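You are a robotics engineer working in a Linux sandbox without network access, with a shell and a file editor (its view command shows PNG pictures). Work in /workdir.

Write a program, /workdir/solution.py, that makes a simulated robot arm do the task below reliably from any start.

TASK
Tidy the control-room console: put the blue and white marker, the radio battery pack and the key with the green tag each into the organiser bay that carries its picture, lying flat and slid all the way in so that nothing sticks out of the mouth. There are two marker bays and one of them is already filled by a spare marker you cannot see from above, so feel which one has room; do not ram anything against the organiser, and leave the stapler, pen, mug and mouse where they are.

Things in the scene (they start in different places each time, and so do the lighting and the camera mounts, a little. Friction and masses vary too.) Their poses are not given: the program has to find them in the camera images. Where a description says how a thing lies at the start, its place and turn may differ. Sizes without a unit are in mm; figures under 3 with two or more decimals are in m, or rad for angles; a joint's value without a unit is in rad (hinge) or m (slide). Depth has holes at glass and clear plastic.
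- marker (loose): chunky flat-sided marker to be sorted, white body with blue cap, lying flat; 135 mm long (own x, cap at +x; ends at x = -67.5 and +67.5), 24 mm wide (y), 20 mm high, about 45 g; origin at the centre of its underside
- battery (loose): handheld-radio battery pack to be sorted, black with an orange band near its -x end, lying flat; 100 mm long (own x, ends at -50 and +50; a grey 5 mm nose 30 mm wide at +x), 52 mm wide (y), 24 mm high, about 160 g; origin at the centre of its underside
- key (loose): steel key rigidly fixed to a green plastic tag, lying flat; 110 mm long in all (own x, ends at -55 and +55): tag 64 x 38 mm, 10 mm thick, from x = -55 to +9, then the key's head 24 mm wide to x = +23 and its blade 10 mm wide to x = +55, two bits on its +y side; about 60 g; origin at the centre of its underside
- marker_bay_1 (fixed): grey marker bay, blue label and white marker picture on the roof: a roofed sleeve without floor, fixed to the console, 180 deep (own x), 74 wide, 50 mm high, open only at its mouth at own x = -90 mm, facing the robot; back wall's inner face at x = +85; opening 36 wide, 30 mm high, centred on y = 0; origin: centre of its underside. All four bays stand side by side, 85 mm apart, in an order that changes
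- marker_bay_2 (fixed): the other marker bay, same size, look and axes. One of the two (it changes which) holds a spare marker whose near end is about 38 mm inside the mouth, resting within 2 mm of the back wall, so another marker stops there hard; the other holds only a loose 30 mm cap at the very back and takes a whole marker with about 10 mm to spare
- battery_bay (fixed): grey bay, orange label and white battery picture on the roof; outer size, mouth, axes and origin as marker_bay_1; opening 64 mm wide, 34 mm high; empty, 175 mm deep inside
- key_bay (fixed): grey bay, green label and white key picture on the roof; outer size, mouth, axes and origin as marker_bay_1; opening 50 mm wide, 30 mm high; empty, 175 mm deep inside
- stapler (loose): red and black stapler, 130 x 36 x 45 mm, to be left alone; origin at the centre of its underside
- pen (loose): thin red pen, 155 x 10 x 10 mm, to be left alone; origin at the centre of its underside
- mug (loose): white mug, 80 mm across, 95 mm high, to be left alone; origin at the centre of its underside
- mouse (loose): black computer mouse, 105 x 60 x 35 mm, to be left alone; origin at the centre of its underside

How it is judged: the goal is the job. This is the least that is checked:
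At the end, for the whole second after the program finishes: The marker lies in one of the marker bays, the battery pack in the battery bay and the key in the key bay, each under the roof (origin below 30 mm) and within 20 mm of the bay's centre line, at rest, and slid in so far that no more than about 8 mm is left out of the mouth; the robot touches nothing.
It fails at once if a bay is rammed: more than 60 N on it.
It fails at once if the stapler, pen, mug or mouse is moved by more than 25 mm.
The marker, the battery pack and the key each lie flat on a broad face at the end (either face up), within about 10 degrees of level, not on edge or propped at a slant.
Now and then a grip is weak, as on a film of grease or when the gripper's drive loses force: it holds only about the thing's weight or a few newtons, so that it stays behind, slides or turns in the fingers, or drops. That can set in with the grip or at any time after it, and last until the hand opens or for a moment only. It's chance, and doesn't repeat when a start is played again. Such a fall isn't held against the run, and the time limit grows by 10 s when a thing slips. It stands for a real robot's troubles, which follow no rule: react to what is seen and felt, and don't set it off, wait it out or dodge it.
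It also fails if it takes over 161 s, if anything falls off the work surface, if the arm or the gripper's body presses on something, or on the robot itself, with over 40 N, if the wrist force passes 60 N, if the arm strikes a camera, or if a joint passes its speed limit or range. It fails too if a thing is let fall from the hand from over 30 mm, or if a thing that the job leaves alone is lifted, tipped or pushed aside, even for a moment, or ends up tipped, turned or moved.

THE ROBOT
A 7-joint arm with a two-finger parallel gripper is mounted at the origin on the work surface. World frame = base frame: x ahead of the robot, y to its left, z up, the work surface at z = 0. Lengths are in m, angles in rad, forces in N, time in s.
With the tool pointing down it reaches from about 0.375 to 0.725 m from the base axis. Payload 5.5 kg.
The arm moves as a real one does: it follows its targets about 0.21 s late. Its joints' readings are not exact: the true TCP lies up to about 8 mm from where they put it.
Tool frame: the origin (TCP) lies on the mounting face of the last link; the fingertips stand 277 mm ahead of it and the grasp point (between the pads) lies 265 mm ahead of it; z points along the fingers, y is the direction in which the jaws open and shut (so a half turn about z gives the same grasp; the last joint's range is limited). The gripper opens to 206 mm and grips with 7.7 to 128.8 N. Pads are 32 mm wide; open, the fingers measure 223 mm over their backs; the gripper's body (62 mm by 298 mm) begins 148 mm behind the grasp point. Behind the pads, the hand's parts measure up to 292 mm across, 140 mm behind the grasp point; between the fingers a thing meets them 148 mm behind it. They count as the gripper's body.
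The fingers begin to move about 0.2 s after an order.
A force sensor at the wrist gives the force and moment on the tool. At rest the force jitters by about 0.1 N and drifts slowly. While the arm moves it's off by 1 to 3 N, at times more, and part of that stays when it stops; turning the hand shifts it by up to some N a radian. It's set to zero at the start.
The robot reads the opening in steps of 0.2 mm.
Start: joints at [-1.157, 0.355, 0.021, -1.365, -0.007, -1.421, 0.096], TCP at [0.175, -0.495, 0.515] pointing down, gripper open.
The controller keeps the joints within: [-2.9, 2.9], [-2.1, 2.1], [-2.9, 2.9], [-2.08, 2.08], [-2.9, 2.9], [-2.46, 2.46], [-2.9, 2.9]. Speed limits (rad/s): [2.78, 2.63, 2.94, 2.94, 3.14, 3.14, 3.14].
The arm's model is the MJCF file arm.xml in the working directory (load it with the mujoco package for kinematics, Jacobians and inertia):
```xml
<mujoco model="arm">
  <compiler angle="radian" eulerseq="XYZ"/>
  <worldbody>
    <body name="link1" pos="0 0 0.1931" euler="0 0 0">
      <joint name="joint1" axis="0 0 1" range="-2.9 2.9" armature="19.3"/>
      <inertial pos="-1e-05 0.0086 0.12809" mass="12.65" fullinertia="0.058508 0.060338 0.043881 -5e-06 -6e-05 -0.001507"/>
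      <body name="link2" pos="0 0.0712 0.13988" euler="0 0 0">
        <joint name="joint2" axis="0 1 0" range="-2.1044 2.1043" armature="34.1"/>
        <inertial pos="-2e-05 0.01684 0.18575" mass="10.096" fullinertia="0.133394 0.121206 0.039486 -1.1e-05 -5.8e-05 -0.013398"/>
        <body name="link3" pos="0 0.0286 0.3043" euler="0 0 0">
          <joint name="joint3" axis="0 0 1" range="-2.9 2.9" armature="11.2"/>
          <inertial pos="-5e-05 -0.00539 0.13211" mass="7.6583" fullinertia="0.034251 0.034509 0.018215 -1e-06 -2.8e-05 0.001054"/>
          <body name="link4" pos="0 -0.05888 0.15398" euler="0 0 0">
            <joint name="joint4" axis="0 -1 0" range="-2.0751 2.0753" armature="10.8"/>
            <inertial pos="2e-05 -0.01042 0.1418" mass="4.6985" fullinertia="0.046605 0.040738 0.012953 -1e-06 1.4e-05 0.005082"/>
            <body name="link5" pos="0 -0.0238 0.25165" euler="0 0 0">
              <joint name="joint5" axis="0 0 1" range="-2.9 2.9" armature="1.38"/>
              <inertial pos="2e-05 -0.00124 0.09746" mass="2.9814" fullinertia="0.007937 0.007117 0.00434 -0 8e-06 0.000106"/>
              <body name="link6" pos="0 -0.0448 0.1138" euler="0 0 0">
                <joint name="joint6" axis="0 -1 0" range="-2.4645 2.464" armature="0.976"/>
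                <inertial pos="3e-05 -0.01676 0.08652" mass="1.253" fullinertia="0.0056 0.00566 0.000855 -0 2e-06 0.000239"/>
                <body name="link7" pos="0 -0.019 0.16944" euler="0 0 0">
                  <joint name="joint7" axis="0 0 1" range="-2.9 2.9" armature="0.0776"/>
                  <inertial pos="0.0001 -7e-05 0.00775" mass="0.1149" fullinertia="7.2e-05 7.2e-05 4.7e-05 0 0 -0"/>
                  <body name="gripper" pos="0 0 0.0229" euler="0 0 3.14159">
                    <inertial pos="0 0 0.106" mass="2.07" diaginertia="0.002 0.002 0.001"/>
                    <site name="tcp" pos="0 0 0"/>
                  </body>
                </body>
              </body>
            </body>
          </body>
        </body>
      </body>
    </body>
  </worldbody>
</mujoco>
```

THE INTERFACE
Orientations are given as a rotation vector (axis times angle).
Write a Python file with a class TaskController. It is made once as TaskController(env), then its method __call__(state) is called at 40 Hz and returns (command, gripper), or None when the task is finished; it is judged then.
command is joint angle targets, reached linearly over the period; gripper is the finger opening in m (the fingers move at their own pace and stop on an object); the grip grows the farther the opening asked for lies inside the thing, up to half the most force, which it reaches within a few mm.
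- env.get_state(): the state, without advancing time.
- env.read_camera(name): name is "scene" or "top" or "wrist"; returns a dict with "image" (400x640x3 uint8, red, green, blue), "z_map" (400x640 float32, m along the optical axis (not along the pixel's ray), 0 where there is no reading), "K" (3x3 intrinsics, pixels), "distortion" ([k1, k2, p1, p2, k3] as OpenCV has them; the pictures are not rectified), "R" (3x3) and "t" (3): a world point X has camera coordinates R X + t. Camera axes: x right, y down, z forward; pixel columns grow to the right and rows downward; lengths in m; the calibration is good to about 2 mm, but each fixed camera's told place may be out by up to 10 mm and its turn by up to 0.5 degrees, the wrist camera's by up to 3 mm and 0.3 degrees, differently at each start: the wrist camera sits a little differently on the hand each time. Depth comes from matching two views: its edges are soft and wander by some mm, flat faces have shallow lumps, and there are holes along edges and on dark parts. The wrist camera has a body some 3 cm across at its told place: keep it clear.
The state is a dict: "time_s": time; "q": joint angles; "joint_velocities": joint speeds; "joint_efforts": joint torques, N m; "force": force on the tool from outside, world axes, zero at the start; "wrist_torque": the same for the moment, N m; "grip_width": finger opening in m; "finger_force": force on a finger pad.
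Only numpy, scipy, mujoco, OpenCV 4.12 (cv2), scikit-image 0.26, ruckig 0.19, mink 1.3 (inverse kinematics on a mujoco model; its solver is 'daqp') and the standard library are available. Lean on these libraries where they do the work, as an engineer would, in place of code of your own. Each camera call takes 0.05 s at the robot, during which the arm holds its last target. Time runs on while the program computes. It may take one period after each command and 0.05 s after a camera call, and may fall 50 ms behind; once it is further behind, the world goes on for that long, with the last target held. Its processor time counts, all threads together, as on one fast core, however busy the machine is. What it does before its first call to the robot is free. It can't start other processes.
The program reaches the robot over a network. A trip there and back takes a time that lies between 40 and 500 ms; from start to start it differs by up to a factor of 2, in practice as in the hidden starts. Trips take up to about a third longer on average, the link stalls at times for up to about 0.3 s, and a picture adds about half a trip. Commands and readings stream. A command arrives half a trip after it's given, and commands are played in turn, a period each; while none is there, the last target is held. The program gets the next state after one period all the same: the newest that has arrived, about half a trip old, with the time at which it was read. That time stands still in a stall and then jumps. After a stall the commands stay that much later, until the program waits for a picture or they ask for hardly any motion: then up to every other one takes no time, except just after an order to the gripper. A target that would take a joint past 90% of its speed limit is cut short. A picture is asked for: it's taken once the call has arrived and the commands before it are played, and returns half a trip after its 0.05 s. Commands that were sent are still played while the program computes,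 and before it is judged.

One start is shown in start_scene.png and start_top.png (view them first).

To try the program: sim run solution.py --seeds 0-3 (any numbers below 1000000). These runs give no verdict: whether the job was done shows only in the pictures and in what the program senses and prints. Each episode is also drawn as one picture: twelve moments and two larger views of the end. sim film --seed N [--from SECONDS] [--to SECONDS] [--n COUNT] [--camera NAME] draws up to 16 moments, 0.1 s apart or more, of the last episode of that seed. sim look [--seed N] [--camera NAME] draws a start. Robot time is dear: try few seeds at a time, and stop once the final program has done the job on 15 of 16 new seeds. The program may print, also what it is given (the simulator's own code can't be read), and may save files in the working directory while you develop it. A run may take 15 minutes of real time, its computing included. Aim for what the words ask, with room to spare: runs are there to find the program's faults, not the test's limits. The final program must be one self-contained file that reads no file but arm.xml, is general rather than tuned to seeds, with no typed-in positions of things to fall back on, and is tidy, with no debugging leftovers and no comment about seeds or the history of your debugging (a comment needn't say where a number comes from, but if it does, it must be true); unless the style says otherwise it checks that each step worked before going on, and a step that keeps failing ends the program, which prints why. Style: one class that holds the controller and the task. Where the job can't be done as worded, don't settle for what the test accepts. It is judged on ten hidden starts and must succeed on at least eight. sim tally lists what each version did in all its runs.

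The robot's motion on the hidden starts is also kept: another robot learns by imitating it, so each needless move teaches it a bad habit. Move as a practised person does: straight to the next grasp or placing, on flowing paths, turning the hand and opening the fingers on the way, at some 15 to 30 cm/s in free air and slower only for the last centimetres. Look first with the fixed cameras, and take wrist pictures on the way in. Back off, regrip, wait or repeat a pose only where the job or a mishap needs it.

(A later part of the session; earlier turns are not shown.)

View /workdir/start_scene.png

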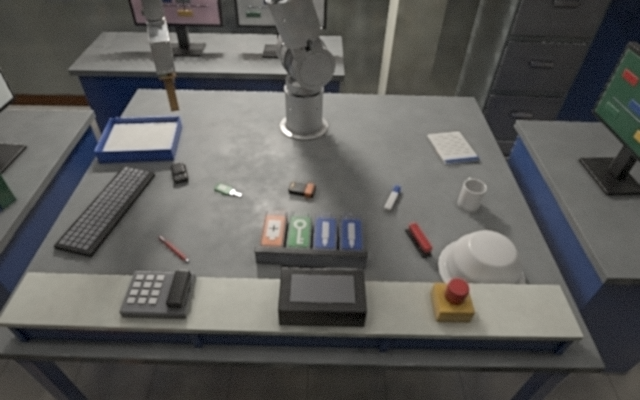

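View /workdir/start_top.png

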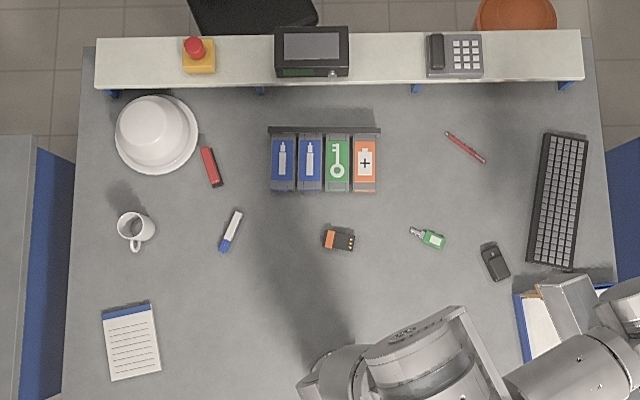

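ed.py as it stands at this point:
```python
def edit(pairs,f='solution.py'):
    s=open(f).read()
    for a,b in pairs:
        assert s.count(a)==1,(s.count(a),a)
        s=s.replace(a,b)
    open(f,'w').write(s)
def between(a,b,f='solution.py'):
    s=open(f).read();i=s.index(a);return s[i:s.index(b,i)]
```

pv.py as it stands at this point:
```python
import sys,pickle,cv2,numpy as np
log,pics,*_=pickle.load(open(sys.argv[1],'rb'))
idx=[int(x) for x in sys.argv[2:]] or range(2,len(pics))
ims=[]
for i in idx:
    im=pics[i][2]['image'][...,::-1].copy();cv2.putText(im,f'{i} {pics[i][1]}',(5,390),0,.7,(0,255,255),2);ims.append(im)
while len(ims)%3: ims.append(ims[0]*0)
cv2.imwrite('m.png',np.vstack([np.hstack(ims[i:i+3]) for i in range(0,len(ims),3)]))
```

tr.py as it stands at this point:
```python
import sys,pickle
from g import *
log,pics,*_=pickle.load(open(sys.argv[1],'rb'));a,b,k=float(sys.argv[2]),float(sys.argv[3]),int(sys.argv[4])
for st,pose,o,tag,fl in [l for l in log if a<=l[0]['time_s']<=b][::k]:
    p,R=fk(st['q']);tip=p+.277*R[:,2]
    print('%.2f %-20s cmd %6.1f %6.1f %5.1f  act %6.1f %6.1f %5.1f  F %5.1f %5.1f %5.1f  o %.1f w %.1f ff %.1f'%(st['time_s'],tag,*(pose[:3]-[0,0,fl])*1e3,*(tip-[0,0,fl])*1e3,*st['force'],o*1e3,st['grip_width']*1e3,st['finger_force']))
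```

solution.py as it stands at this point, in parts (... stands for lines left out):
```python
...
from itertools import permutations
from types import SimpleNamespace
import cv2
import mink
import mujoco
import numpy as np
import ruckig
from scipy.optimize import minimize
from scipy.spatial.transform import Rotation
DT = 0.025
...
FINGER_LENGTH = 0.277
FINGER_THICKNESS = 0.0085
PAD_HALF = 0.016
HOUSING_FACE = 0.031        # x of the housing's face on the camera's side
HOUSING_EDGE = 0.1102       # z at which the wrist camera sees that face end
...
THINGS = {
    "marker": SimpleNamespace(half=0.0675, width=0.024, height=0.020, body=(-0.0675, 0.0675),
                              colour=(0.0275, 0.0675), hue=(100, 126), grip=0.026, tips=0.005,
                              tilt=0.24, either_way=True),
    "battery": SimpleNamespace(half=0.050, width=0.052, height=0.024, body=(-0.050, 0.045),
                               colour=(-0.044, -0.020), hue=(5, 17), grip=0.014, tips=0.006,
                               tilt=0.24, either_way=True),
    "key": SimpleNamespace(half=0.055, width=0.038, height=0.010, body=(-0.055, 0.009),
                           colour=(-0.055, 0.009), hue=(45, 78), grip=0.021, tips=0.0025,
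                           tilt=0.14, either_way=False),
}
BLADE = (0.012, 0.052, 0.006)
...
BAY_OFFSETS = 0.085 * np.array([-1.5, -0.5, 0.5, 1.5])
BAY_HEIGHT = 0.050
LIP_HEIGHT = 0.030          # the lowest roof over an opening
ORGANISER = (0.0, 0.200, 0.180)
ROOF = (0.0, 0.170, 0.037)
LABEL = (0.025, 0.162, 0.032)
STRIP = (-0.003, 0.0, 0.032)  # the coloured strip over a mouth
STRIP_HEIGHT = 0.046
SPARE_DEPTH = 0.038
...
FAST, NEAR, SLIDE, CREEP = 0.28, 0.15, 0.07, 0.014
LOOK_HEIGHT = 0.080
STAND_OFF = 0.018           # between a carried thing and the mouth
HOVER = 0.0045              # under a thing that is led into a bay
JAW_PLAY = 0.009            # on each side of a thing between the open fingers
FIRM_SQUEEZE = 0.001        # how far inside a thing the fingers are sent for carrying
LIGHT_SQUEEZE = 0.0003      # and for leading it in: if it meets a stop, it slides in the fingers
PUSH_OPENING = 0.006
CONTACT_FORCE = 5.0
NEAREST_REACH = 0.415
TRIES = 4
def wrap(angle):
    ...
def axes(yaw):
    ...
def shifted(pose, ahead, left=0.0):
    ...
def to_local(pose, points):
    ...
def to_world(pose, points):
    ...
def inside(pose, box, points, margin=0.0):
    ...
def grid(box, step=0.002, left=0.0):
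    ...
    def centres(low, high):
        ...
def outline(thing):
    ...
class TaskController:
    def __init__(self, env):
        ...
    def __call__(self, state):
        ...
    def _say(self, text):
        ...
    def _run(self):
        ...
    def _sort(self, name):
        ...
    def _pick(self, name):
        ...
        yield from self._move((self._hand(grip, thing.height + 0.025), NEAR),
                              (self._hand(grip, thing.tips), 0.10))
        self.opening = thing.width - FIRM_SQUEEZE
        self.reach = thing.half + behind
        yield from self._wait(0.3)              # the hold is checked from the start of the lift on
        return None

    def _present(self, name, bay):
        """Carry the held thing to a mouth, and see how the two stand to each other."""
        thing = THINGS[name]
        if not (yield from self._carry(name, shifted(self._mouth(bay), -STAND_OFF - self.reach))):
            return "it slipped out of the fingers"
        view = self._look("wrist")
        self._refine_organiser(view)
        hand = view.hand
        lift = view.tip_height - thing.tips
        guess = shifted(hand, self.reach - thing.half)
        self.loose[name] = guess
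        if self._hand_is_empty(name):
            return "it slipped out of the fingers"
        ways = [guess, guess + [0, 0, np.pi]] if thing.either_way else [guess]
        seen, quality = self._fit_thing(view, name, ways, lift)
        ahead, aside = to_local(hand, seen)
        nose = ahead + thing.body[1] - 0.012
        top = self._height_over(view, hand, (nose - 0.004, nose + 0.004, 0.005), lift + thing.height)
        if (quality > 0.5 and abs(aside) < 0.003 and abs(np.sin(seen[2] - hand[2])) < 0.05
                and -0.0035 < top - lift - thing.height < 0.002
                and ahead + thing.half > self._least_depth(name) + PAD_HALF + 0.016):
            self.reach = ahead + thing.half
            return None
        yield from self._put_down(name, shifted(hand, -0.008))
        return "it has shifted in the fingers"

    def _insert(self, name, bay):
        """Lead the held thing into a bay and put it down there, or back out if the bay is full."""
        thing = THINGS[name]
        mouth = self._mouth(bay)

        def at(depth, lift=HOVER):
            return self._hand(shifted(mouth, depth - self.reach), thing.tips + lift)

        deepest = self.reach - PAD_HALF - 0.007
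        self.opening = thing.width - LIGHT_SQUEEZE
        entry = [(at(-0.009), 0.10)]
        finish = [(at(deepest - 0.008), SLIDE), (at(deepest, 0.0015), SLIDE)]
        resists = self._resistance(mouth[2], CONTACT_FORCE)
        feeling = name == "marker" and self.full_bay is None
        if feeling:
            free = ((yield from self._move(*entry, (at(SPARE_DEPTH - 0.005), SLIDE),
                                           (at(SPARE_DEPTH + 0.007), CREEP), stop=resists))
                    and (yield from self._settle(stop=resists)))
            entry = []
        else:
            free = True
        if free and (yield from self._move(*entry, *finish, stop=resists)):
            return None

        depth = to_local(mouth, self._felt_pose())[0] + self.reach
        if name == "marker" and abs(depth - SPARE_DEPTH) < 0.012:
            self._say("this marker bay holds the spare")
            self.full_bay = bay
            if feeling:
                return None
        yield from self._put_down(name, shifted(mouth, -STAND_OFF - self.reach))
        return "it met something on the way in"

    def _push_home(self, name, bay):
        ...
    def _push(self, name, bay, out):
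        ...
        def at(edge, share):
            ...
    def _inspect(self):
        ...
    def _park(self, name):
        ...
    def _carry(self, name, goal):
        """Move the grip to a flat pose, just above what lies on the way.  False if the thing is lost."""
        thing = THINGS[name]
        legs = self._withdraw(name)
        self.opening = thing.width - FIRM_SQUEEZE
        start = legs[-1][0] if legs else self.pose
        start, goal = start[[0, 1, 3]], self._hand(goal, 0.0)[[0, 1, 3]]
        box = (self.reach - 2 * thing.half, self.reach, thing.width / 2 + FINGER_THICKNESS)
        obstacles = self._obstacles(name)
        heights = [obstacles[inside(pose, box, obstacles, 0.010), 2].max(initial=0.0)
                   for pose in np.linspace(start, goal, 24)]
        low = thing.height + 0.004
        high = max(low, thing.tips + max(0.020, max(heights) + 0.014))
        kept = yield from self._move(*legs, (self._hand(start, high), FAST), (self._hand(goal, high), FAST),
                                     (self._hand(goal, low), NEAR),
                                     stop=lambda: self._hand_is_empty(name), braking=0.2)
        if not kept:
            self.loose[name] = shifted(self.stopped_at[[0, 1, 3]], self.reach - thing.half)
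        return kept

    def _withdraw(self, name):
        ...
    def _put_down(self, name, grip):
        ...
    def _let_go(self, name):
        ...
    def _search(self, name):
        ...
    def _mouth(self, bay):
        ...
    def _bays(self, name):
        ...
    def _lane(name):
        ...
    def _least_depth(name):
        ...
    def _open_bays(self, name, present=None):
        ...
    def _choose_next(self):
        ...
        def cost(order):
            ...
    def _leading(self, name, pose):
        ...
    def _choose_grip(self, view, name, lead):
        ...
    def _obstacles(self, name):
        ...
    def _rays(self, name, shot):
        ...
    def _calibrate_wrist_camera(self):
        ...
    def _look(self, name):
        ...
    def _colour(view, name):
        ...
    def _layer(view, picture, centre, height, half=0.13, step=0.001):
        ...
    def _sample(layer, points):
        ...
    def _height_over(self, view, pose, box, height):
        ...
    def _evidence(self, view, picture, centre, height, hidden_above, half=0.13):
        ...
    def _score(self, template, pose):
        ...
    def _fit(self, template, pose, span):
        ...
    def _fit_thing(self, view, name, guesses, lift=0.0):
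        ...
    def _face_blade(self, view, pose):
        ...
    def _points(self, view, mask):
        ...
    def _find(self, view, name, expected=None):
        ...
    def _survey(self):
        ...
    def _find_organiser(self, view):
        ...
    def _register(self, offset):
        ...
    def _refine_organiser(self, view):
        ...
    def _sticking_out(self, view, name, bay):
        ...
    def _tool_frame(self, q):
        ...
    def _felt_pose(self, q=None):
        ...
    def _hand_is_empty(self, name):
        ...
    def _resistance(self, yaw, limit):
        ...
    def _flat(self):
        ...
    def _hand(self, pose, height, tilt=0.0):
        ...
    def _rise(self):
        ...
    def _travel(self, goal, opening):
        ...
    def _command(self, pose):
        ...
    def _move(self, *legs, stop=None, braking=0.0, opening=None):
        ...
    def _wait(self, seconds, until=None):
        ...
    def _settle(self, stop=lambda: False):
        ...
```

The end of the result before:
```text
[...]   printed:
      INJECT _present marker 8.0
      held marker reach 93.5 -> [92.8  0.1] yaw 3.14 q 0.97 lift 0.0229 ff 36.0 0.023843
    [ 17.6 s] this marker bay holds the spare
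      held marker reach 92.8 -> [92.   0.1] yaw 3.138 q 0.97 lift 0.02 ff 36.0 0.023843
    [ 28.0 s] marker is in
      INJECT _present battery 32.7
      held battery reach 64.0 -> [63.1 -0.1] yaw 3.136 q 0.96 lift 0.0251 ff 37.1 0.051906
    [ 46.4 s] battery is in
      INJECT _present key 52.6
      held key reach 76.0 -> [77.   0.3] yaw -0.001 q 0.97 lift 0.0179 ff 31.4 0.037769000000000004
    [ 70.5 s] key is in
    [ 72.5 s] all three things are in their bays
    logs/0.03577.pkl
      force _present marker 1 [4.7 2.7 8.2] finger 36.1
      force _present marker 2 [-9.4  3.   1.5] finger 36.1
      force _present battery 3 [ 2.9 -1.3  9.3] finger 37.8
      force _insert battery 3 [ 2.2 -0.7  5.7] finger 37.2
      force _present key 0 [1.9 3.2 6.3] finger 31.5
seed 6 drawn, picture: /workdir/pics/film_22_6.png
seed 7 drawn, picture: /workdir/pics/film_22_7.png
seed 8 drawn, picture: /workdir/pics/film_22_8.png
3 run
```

```bash
cd /workdir; python - <<'E'
from ed import *
edit([
(between("    def _present","    def _insert"),
'''    def _present(self, name, bay):
        """Carry the held thing to a mouth, and see how the two stand to each other."""
        if not (yield from self._carry(name, shifted(self._mouth(bay), -STAND_OFF - self.reach))):
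            return "it slipped from the fingers"
        view = self._look("wrist")
        self._refine_organiser(view)
        return (yield from self._check_hold(view, name))

    def _check_hold(self, view, name):
        """Measure how the thing sits in the fingers, and let go of it if it sits badly."""
        thing = THINGS[name]
        hand = view.hand
        lift = view.tip_height - thing.tips
        self.loose[name] = guess = shifted(hand, self.reach - thing.half)
        ways = [guess, guess + [0, 0, np.pi]] if thing.either_way else [guess]
        seen, quality = self._fit_thing(view, name, ways, lift)
        ahead, aside = to_local(hand, seen)
        front = ahead + thing.body[1] - 0.012
        level = lift + thing.height
        droop = level - self._height_over(view, hand, (front - 0.004, front + 0.004, 0.005), level)
        hanging = (quality > 0.5 and abs(aside) < 0.003 and abs(np.sin(seen[2] - hand[2])) < 0.05
                   and abs(droop) < lift / 2 and self.state["finger_force"] > 1.0)
        if not hanging:
            # It has sunk to the console and may lie under the fingertips, which must not go down.
            yield from self._let_go(name)
            return "it has sunk from the fingers"
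        self.reach = ahead + thing.half
        if not -0.002 < droop < 0.0035 or self.reach < self._least_depth(name) + PAD_HALF + 0.016:
            yield from self._put_down(name, shifted(hand, -0.008))
            return "it has shifted in the fingers"
        return None

'''),
('''            return "it slipped out of the fingers"
        yield from self._put_down(name, grip)
        return None
''','''            return "it slipped from the fingers"
        trouble = yield from self._check_hold(self._look("wrist"), name)
        if trouble is None:
            yield from self._put_down(name, grip)
        return trouble
'''),
("low = thing.height + 0.004","low = thing.height + 0.006"),
])
E
(cat solution.py devtail.py inject.py; echo "PLAN=[('_present marker',0.6,.25,.0001),('_present battery',0.8,.4,.003),('_present key',0.8,.2,.0),('_insert marker',0.9,3.,.0003)]") > dev.py; sim run dev.py --seeds 6-7 | grep -v -e '  org ' 
cat > parkinj.py <<'E'

_B4=TaskController
class TaskController(_B4):
    parked=set()
    def _open_bays(s,n,present=None):
        if present is None and n not in s.parked and len(s.parked)<2: s.parked.add(n);return []
        return super()._open_bays(n,present)
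E
cat solution.py devtail.py parkinj.py > dev.py;  sim run dev.py --seeds 9 | grep -v -e '  org ' 
```

```text
seed 6: ran (96.43 s, 0.47 s of it while the program computed)
  peaks (forces smoothed over 0.04 s; joint_speed as a share of its limit): {'wrist_N': 43.38, 'joint_speed': 0.54}
  printed:
      INJECT _present marker 7.5
      held marker reach 93.5 -> [ 95.1 -13.9] yaw 0.335 q -0.9 lift 0.022 ff 0.0 0.022999000000000002
    [  9.5 s] marker: it has sunk from the fingers
      held marker reach 93.5 -> [ 89.7 -16.5] yaw 0.315 q -0.87 lift 0.0218 ff 0.0 0.022999000000000002
    [ 17.3 s] marker: it has sunk from the fingers
      held marker reach 93.5 -> [92.4  0.5] yaw -0.001 q 0.96 lift 0.0217 ff 36.2 0.023843
      INJECT _insert marker 25.2
      out marker 113.0 expected 111.0 65.4
    [ 30.4 s] marker: it does not lie in the mouth as it was put
      held marker reach 93.5 -> [93.2  0.6] yaw -0.005 q 0.97 lift 0.0177 ff 36.6 0.023843
    [ 38.5 s] marker: it met something on the way in
      held marker reach 93.5 -> [92.3  0.4] yaw -0.003 q 0.97 lift 0.0188 ff 36.3 0.023843
    [ 45.9 s] this marker bay holds the spare
      held marker reach 92.3 -> [90.5  0.4] yaw -0.0 q 0.96 lift 0.022 ff 36.3 0.023843
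      out marker 67.0 expected 111.0 67.3
    [ 56.4 s] marker is in
      INJECT _present key 62.3
      held key reach 76.0 -> [77.7  0.6] yaw 0.015 q 0.97 lift 0.0198 ff 11.9 0.03798
      out key 56.0 expected 86.0 54.7
    [ 72.3 s] key is in
      INJECT _present battery 76.4
      held battery reach 64.0 -> [-49.4 123.2] yaw -0.954 q 0.0 lift 0.0233 ff 0.0 0.051062
    [ 78.8 s] battery: it has sunk from the fingers
      held battery reach 64.0 -> [62.8  0.3] yaw -3.136 q 0.97 lift 0.0238 ff 37.0 0.051906
      out battery 58.0 expected 76.0 59.9
    [ 93.1 s] battery is in
      out marker 0.0 expected 111.0 77.1
      out key 0.0 expected 86.0 77.1
      out battery 0.0 expected 76.0 77.1
    [ 94.8 s] all three things are in their bays
    logs/0.04452.pkl
      force _pick marker [ 3.7 -2.1 13.6] finger 64.4
      force _present marker 3 [13.3 -7.2 42.4] finger 37.0
      force _insert marker 3 [12.4 -3.7 34.5] finger 36.6
      force _push_home marker 3 [-2.  -0.8  8.3] finger 64.4
      force _put_down marker [-6.9 -1.5 12.6] finger 10.7
      force _present marker 1 [-14.1   2.1   1.4] finger 36.4
      force _present key 0 [-4.  -4.4 13.6] finger 32.3
      force _present battery 2 [-2.8  3.7  8.5] finger 37.1
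seed 7: stopped at 62.58 s: the force at the wrist passed 60 N (62.58 s, 0.18 s of it while the program computed)
  peaks (forces smoothed over 0.04 s; joint_speed as a share of its limit): {'wrist_N': 71.15, 'joint_speed': 0.32}
  printed:
      INJECT _present key 6.3
    [  7.4 s] key: it slipped from the fingers
      held key reach 76.0 -> [76.1  0.2] yaw 0.013 q 0.96 lift 0.0218 ff 29.1 0.037769000000000004
      out key 59.0 expected 86.0 56.6
    [ 20.9 s] key is in
      INJECT _present battery 25.1
      held battery reach 64.0 -> [58.7 -5.3] yaw -2.916 q -0.98 lift 0.0281 ff 0.0 0.051695000000000005
    [ 26.6 s] battery: it has sunk from the fingers
      held battery reach 64.0 -> [62.3  0.5] yaw 3.139 q 0.95 lift 0.0266 ff 36.4 0.051906
      out battery 58.0 expected 76.0 60.6
    [ 38.0 s] battery is in
      INJECT _present marker 42.7
    [ 43.9 s] marker: it slipped from the fingers
      held marker reach 93.5 -> [93.8  0.4] yaw -3.135 q 0.93 lift 0.0245 ff 35.4 0.023843
      INJECT _insert marker 51.3
      out marker 115.0 expected 111.0 64.5
    [ 56.2 s] marker: it does not lie in the mouth as it was put
      held marker reach 93.5 -> [92.4  0.3] yaw -3.138 q 0.95 lift 0.019 ff 35.9 0.023843
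seed 6 drawn, picture: /workdir/pics/film_24_6.png
seed 7 drawn, picture: /workdir/pics/film_24_7.png
2 run
seed 9: ran (63.32 s, 0.21 s of it while the program computed)
  peaks (forces smoothed over 0.04 s; joint_speed as a share of its limit): {'wrist_N': 11.87, 'joint_speed': 0.56}
  printed:
    [  6.1 s] battery: the way to its bay is blocked, putting it aside
      held battery reach 64.0 -> [63.8 -0.3] yaw -0.0 q 0.97 lift 0.0255 ff 36.6 0.051906
      held battery reach 64.0 -> [63.4 -0.4] yaw 0.0 q 0.97 lift 0.0269 ff 36.5 0.051906
      out battery 61.0 expected 76.0 59.2
    [ 20.9 s] battery is in
    [ 24.8 s] marker: the way to its bay is blocked, putting it aside
      held marker reach 93.5 -> [94.1 -0. ] yaw -0.009 q 0.95 lift 0.0215 ff 35.7 0.023843
      held marker reach 93.5 -> [93.4  0.1] yaw -0.005 q 0.95 lift 0.0239 ff 35.6 0.023843
    [ 36.0 s] this marker bay holds the spare
      held marker reach 93.4 -> [91.   0.3] yaw -0.001 q 0.94 lift 0.0211 ff 35.7 0.023843
      out marker 66.0 expected 111.0 66.8
    [ 46.5 s] marker is in
      held key reach 76.0 -> [77.2 -0.1] yaw -0.006 q 0.97 lift 0.0202 ff 30.1 0.037769000000000004
      out key 57.0 expected 86.0 55.5
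    [ 60.2 s] key is in
      out battery 0.0 expected 76.0 76.7
      out marker 0.0 expected 111.0 76.7
      out key 0.0 expected 86.0 76.7
    [ 61.7 s] all three things are in their bays
    logs/0.08134.pkl
      force _park battery [ 2.5 -2.3  7.9] finger 36.7
      force _present battery 2 [2.2 1.2 6. ] finger 36.6
      force _park marker [1.7 1.7 6.9] finger 35.7
      force _present marker 0 [-12.3   3.3  -1.6] finger 35.8
seed 9 drawn, picture: /workdir/pics/film_25_9.png
1 run
```

```bash
cd /workdir; python pv.py logs/0.04452.pkl 2 3 4 5 6 7 8 9 10 11 12 13; python tr.py logs/0.04452.pkl 33 39 4; python tr.py logs/0.04452.pkl 12 17.5 6;  python tr.py logs/0.04452.pkl 61.5 65 6
```

View /workdir/m.png

```text
33.01 _pick marker         cmd  528.5  103.4  22.5  act  529.6  102.0  79.8  F  -1.4  -0.0   0.4  o 42.0 w 42.0 ff 0.0
33.12 _pick marker         cmd  528.5  103.4  13.7  act  531.8  102.7  75.9  F  -1.0  -0.1   1.3  o 42.0 w 42.0 ff 0.0
33.20 _pick marker         cmd  528.5  103.4   7.7  act  532.1  102.8  70.0  F  -1.2   0.1   1.3  o 42.0 w 42.0 ff 0.0
33.28 _pick marker         cmd  528.5  103.4   5.3  act  530.0  102.2  61.2  F  -1.7  -0.3   0.6  o 42.0 w 42.0 ff 0.0
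33.44 _pick marker         cmd  528.5  103.4   5.0  act  527.1  101.3  45.9  F  -1.9  -0.7  -1.0  o 42.0 w 42.0 ff 0.0
33.53 _pick marker         cmd  528.5  103.4   5.0  act  527.6  101.5  40.8  F  -1.5  -0.2  -0.0  o 23.0 w 42.0 ff 0.0
33.63 _pick marker         cmd  528.5  103.4   5.0  act  529.7  102.1  35.4  F  -1.7   0.1   0.6  o 23.0 w 42.0 ff 0.0
33.74 _pick marker         cmd  528.5  103.4   5.0  act  529.9  102.1  26.7  F  -1.2  -0.1   0.1  o 23.0 w 42.0 ff 0.0
33.83 _present marker 3    cmd  528.1  103.4   5.0  act  528.9  101.8  19.1  F  -1.1  -0.2  -0.0  o 23.0 w 42.0 ff 0.0
33.92 _present marker 3    cmd  525.6  103.0   5.0  act  527.7  101.8  11.5  F  -1.5  -0.3  -0.4  o 23.0 w 42.0 ff 0.0
33.98 _present marker 3    cmd  519.4  102.2   5.0  act  527.5  102.0   8.6  F  -1.8   0.3  -0.5  o 23.0 w 42.0 ff 0.0
34.08 _present marker 3    cmd  510.7  101.1   5.0  act  527.9  102.6   6.2  F  -1.4  -0.1  -0.3  o 23.0 w 42.0 ff 0.0
34.23 _present marker 3    cmd  501.6   99.9   5.0  act  529.0  103.3   5.9  F  -1.2  -0.4  -0.1  o 23.0 w 31.6 ff 0.0
34.33 _present marker 3    cmd  494.4   99.0   5.1  act  529.1  103.3   5.8  F  -1.3  -0.4   0.3  o 23.0 w 24.1 ff 0.5
34.41 _present marker 3    cmd  490.8   98.5   7.0  act  529.1  103.3   5.7  F  -1.9  -0.6   8.9  o 23.0 w 23.8 ff 36.2
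34.50 _present marker 3    cmd  490.0   98.4  13.1  act  529.1  103.3   5.7  F  -4.2   1.0  33.1  o 23.0 w 23.8 ff 36.1
34.59 _present marker 3    cmd  489.9   98.4  20.5  act  529.0  103.3   5.1  F   3.9  -5.9  40.8  o 23.0 w 23.8 ff 36.9
34.69 _present marker 3    cmd  489.9   98.4  25.2  act  528.1  103.5   4.3  F  12.1   1.0  38.4  o 23.0 w 23.8 ff 36.5
34.81 _present marker 3    cmd  490.0   97.8  26.0  act  522.1  103.0   4.4  F  12.4   1.1  35.0  o 23.0 w 23.8 ff 36.6
34.86 _present marker 3    cmd  490.1   97.0  26.0  act  518.3  102.6   4.4  F  12.5   1.8  34.0  o 23.0 w 23.8 ff 36.6
35.86 _insert marker 3     cmd  490.2   97.1  25.2  act  489.5   98.0  24.7  F  -1.4  -0.3  -0.4  o 23.7 w 23.8 ff 36.6
35.96 _insert marker 3     cmd  491.1   97.3  23.7  act  489.4   97.9  24.8  F  -1.4  -0.1  -0.5  o 23.7 w 23.8 ff 36.6
36.06 _insert marker 3     cmd  493.4   97.8  19.7  act  489.6   98.0  25.1  F  -1.6  -0.1  -0.4  o 23.7 w 23.8 ff 36.6
36.13 _insert marker 3     cmd  496.3   98.5  14.9  act  489.7   97.9  25.2  F  -1.6  -0.0  -0.4  o 23.7 w 23.8 ff 36.6
36.22 _insert marker 3     cmd  499.8   99.2  11.1  act  489.7   97.6  25.3  F  -1.6  -0.3  -0.2  o 23.7 w 23.8 ff 36.6
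36.30 _insert marker 3     cmd  504.9   99.9   9.6  act  490.0   97.2  25.4  F  -1.6  -0.3  -0.5  o 23.7 w 23.8 ff 36.6
36.40 _insert marker 3     cmd  511.5  100.7   9.5  act  490.3   97.0  25.5  F  -1.4  -0.4  -0.6  o 23.7 w 23.8 ff 36.6
36.40 _insert marker 3     cmd  518.4  101.6   9.5  act  490.3   97.0  25.5  F  -1.4  -0.4  -0.6  o 23.7 w 23.8 ff 36.6
36.61 _insert marker 3     cmd  525.3  102.5   9.5  act  491.0   97.2  25.7  F  -1.7  -0.5   0.2  o 23.7 w 24.3 ff 0.0
36.73 _insert marker 3     cmd  532.2  103.4   9.5  act  492.8   97.6  23.4  F  -1.9  -0.3   0.3  o 23.7 w 24.1 ff 0.0
36.86 _insert marker 3     cmd  537.9  104.1   9.5  act  494.9   97.9  18.4  F   6.1   0.6   1.6  o 23.7 w 23.8 ff 0.0
36.96 _insert marker 3     cmd  540.7  104.5   9.5  act  495.7   98.1  16.2  F  -3.5  -2.3  10.4  o 23.7 w 23.8 ff 8.7
37.02 _insert marker 3     cmd  542.1  104.6   9.5  act  496.1   98.1  14.8  F  -5.1  -3.0  11.1  o 23.7 w 23.8 ff 9.3
37.12 _put_down marker     cmd  542.3  104.7   9.5  act  498.4   98.5  12.6  F  -6.9  -1.5  11.2  o 23.7 w 23.8 ff 9.9
37.27 _put_down marker     cmd  540.5  104.4   9.5  act  508.5  100.5  10.9  F  -5.7  -0.9  10.9  o 23.7 w 23.8 ff 10.2
37.27 _put_down marker     cmd  535.2  103.8   9.5  act  509.2  100.6  10.8  F  -5.8  -1.0  10.7  o 23.7 w 23.8 ff 10.2
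37.38 _put_down marker     cmd  526.2  102.6   9.5  act  516.3  101.6  10.7  F  -6.3  -1.1  11.9  o 23.7 w 23.8 ff 10.2
37.55 _put_down marker     cmd  515.2  101.2   9.5  act  528.4  103.2  10.6  F  -5.9  -0.6  10.4  o 23.7 w 23.8 ff 10.2
37.67 _put_down marker     cmd  504.5   99.9   9.5  act  536.1  104.2  10.5  F  -5.1  -0.4   9.7  o 23.7 w 23.8 ff 10.2
37.77 _put_down marker     cmd  496.2   98.8   9.5  act  540.7  104.8  10.4  F  -5.0  -0.9   9.7  o 23.7 w 23.8 ff 10.2
37.87 _put_down marker     cmd  491.8   98.3   9.5  act  543.0  105.0  10.4  F  -5.7  -1.0  11.4  o 23.7 w 23.8 ff 10.2
37.89 _put_down marker     cmd  490.5   98.1   9.0  act  543.4  105.1  10.4  F  -5.6  -0.8  11.2  o 23.7 w 23.8 ff 10.2
37.99 _put_down marker     cmd  490.4   98.1   7.6  act  544.2  105.2  10.4  F  -4.9  -0.8  10.2  o 23.7 w 23.8 ff 10.4
38.14 _put_down marker     cmd  490.4   98.1   7.0  act  543.2  104.9  10.0  F   3.9   1.2  12.2  o 23.7 w 23.8 ff 10.5
38.27 _put_down marker     cmd  490.4   98.1   7.0  act  536.8  103.1   9.0  F   4.5   0.8  12.0  o 42.0 w 23.8 ff 10.7
38.37 _put_down marker     cmd  490.4   98.1   7.0  act  526.9  100.3   8.7  F   3.1  -0.1  11.8  o 42.0 w 23.8 ff 10.7
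38.47 _put_down marker     cmd  490.4   98.1   7.0  act  516.0   98.0   8.7  F   2.7  -0.2   9.8  o 42.0 w 23.8 ff 10.7
38.54 _pick marker         cmd  490.4   98.1   7.3  act  508.4   96.9   8.7  F   1.7   0.2   9.5  o 42.0 w 23.8 ff 10.7
38.63 _pick marker         cmd  490.4   98.1  10.6  act  501.0   95.9   8.8  F   1.3   0.0   8.7  o 42.0 w 23.8 ff 10.7
38.72 _pick marker         cmd  490.4   98.1  20.0  act  497.1   95.5   8.8  F   2.6   0.1  11.2  o 42.0 w 23.8 ff 10.7
38.87 _pick marker         cmd  490.4   98.1  34.0  act  495.6   95.5   8.2  F   3.6  -2.1  12.6  o 42.0 w 23.8 ff 10.9
38.97 _pick marker         cmd  490.4   98.1  48.5  act  495.4   95.5   7.7  F   2.6  -0.1  13.1  o 42.0 w 23.8 ff 10.9
12.00 _pick marker         cmd  506.6   60.1  80.0  act  489.2   92.1  80.2  F  -1.7  -0.4   0.0  o 42.0 w 42.0 ff 0.0
12.13 _pick marker         cmd  509.2   55.3  80.0  act  489.7   91.6  80.4  F  -1.2  -0.1  -0.1  o 42.0 w 42.0 ff 0.0
12.22 _pick marker         cmd  509.6   54.7  80.0  act  490.9   89.8  81.1  F  -1.9   0.1   0.1  o 42.0 w 42.0 ff 0.0
13.38 _pick marker         cmd  509.5   54.8  77.9  act  509.5   55.2  80.3  F  -1.7  -1.2  -0.1  o 42.0 w 42.0 ff 0.0
13.46 _pick marker         cmd  509.5   55.0  65.5  act  509.4   55.2  80.2  F  -1.7  -1.1  -0.2  o 42.0 w 42.0 ff 0.0
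13.68 _pick marker         cmd  509.5   55.3  50.0  act  509.4   55.2  80.1  F  -1.8  -1.3  -0.0  o 42.0 w 42.0 ff 0.0
13.85 _pick marker         cmd  509.5   55.4  38.0  act  509.7   55.2  80.2  F  -1.6  -1.1   0.2  o 42.0 w 42.0 ff 0.0
14.01 _pick marker         cmd  509.5   55.4  24.8  act  509.7   54.9  80.0  F  -1.7  -1.2   0.2  o 42.0 w 42.0 ff 0.0
14.12 _pick marker         cmd  509.5   55.4  11.8  act  510.2   55.0  77.9  F  -2.3  -1.2   1.3  o 42.0 w 42.0 ff 0.0
14.30 _pick marker         cmd  509.5   55.4   5.6  act  511.2   55.2  63.8  F  -1.8  -1.0   0.7  o 42.0 w 42.0 ff 0.0
14.41 _pick marker         cmd  509.5   55.4   5.0  act  508.4   54.6  52.1  F  -2.9  -0.7  -0.5  o 23.0 w 42.0 ff 0.0
14.59 _pick marker         cmd  509.5   55.4   5.0  act  509.2   54.8  37.9  F  -1.4  -0.9   0.5  o 23.0 w 42.0 ff 0.0
14.59 _present marker 3    cmd  509.5   55.4   5.0  act  509.2   54.8  37.9  F  -1.4  -0.9   0.5  o 23.0 w 42.0 ff 0.0
14.91 _present marker 3    cmd  509.5   55.4   8.5  act  508.8   54.7  12.8  F  -1.9  -1.0  -0.5  o 23.0 w 42.0 ff 0.0
15.02 _present marker 3    cmd  509.4   55.4  19.2  act  508.7   54.7   7.8  F  -2.0  -1.1  -0.4  o 23.0 w 42.0 ff 0.0
15.18 _present marker 3    cmd  508.6   57.4  25.7  act  509.6   54.9   5.9  F  -1.7  -1.0   0.0  o 23.0 w 42.0 ff 0.0
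15.34 _present marker 3    cmd  505.2   64.8  26.0  act  510.1   55.0   5.8  F  -1.5  -1.4   0.1  o 23.0 w 37.8 ff 0.0
15.46 _present marker 3    cmd  499.8   76.7  26.0  act  509.9   55.4   5.5  F  -1.8  -1.1   0.2  o 23.0 w 24.5 ff 0.0
15.65 _present marker 3    cmd  494.4   88.6  26.0  act  509.8   55.4   5.4  F  -3.6  -4.5  17.4  o 23.0 w 23.8 ff 36.3
15.81 _present marker 3    cmd  491.2   95.8  26.0  act  506.0   54.7   7.0  F  -2.1  -1.7  -1.5  o 23.0 w 24.1 ff 2.4
15.93 _present marker 3    cmd  490.3   97.6  26.0  act  506.1   55.2  15.6  F  -2.5  -1.6  -0.2  o 23.0 w 24.1 ff 2.3
17.02 _present marker 3    cmd  490.3   97.7  25.6  act  490.5   97.8  25.9  F  -1.6  -0.7  -0.1  o 42.0 w 23.0 ff 0.0
17.23 _present marker 3    cmd  490.3   97.7  25.6  act  490.4   97.8  25.7  F  -1.5  -0.3   0.1  o 42.0 w 23.0 ff 0.0
17.35 _pick marker         cmd  490.3   97.7  26.3  act  490.4   97.8  25.7  F  -1.5  -0.2   0.0  o 42.0 w 23.0 ff 0.0
17.50 _pick marker         cmd  490.3   97.7  35.3  act  490.3   97.7  25.6  F  -1.3  -0.1  -0.0  o 42.0 w 23.0 ff 0.0
61.54 _pick key            cmd  435.6  229.6   2.5  act  435.4  229.5  18.7  F   0.2  -0.3  -0.5  o 37.0 w 55.9 ff 0.0
61.69 _present key 0       cmd  435.6  229.6   4.7  act  436.0  228.7   9.0  F   1.0  -1.0  -0.2  o 37.0 w 55.9 ff 0.0
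61.73 _present key 0       cmd  435.6  229.6  14.6  act  435.9  228.7   7.0  F   0.5  -0.8  -0.3  o 37.0 w 55.9 ff 0.0
61.97 _present key 0       cmd  436.2  227.5  22.0  act  435.5  230.5   3.3  F   0.4  -0.6  -0.1  o 37.0 w 51.9 ff 0.0
62.09 _present key 0       cmd  438.9  217.7  22.5  act  436.0  230.2   3.2  F   0.9  -1.1   0.1  o 37.0 w 38.2 ff 0.1
62.25 _present key 0       cmd  443.9  199.2  22.5  act  436.0  230.0   3.1  F  -3.9   1.6  13.5  o 37.0 w 37.8 ff 32.3
62.38 _present key 0       cmd  450.3  175.9  22.5  act  436.1  230.6   3.5  F   1.5  -0.4  -1.5  o 37.0 w 37.8 ff 32.1
62.49 _present key 0       cmd  456.7  152.2  22.5  act  435.1  230.1   8.1  F   0.8  -1.5  -1.3  o 37.0 w 37.8 ff 32.1
62.71 _present key 0       cmd  463.1  128.6  22.5  act  434.6  226.1  19.3  F   0.6   0.6  -0.4  o 37.0 w 37.8 ff 32.1
62.84 _present key 0       cmd  469.6  105.0  22.5  act  437.7  214.0  21.2  F   0.8   0.2   0.2  o 37.0 w 37.8 ff 32.1
63.03 _present key 0       cmd  476.0   81.4  22.5  act  443.3  189.3  23.5  F   0.1  -0.9  -0.5  o 37.0 w 37.8 ff 19.2
63.17 _present key 0       cmd  482.4   57.7  22.5  act  449.7  169.0  24.9  F   0.7  -1.4  -0.8  o 37.0 w 38.0 ff 0.7
63.32 _present key 0       cmd  488.9   34.1  22.5  act  455.3  147.6  24.8  F   0.1  -1.2  -0.7  o 37.0 w 37.8 ff 32.0
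63.46 _present key 0       cmd  495.3   10.5  22.5  act  461.7  126.0  24.7  F   0.4  -2.0  -1.6  o 37.0 w 38.0 ff 15.8
63.59 _present key 0       cmd  501.7  -13.2  22.5  act  468.5  106.4  24.8  F   0.2  -3.3  -0.4  o 37.0 w 38.0 ff 12.0
63.78 _present key 0       cmd  508.2  -36.8  22.5  act  477.9   80.5  24.9  F  -0.7  -1.6  -0.6  o 37.0 w 38.0 ff 11.9
63.93 _present key 0       cmd  514.6  -60.4  22.5  act  484.3   57.1  25.0  F  -0.5  -1.9  -0.5  o 37.0 w 38.0 ff 11.9
64.06 _present key 0       cmd  521.0  -84.0  22.5  act  489.6   37.3  25.0  F   0.2  -2.1  -0.6  o 37.0 w 38.0 ff 11.9
64.23 _present key 0       cmd  527.5 -107.7  22.5  act  497.3    9.5  25.1  F  -1.1  -2.8  -0.7  o 37.0 w 38.0 ff 11.9
64.34 _present key 0       cmd  533.5 -129.9  22.5  act  502.0   -7.6  25.1  F  -1.4  -1.0  -1.0  o 37.0 w 38.0 ff 11.9
64.52 _present key 0       cmd  537.6 -145.1  22.5  act  509.6  -35.2  25.2  F  -1.8  -0.5  -1.1  o 37.0 w 38.0 ff 11.9
64.68 _present key 0       cmd  539.4 -151.5  22.3  act  516.9  -61.4  25.3  F  -1.6  -0.1  -0.9  o 37.0 w 38.0 ff 11.9
64.75 _present key 0       cmd  539.6 -152.1  18.2  act  519.8  -72.0  25.3  F  -2.0  -0.5  -0.4  o 37.0 w 38.0 ff 11.9
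64.98 _present key 0       cmd  539.6 -152.1  16.0  act  529.9 -108.5  25.4  F  -1.1  -0.6  -1.6  o 37.0 w 38.0 ff 11.9
```

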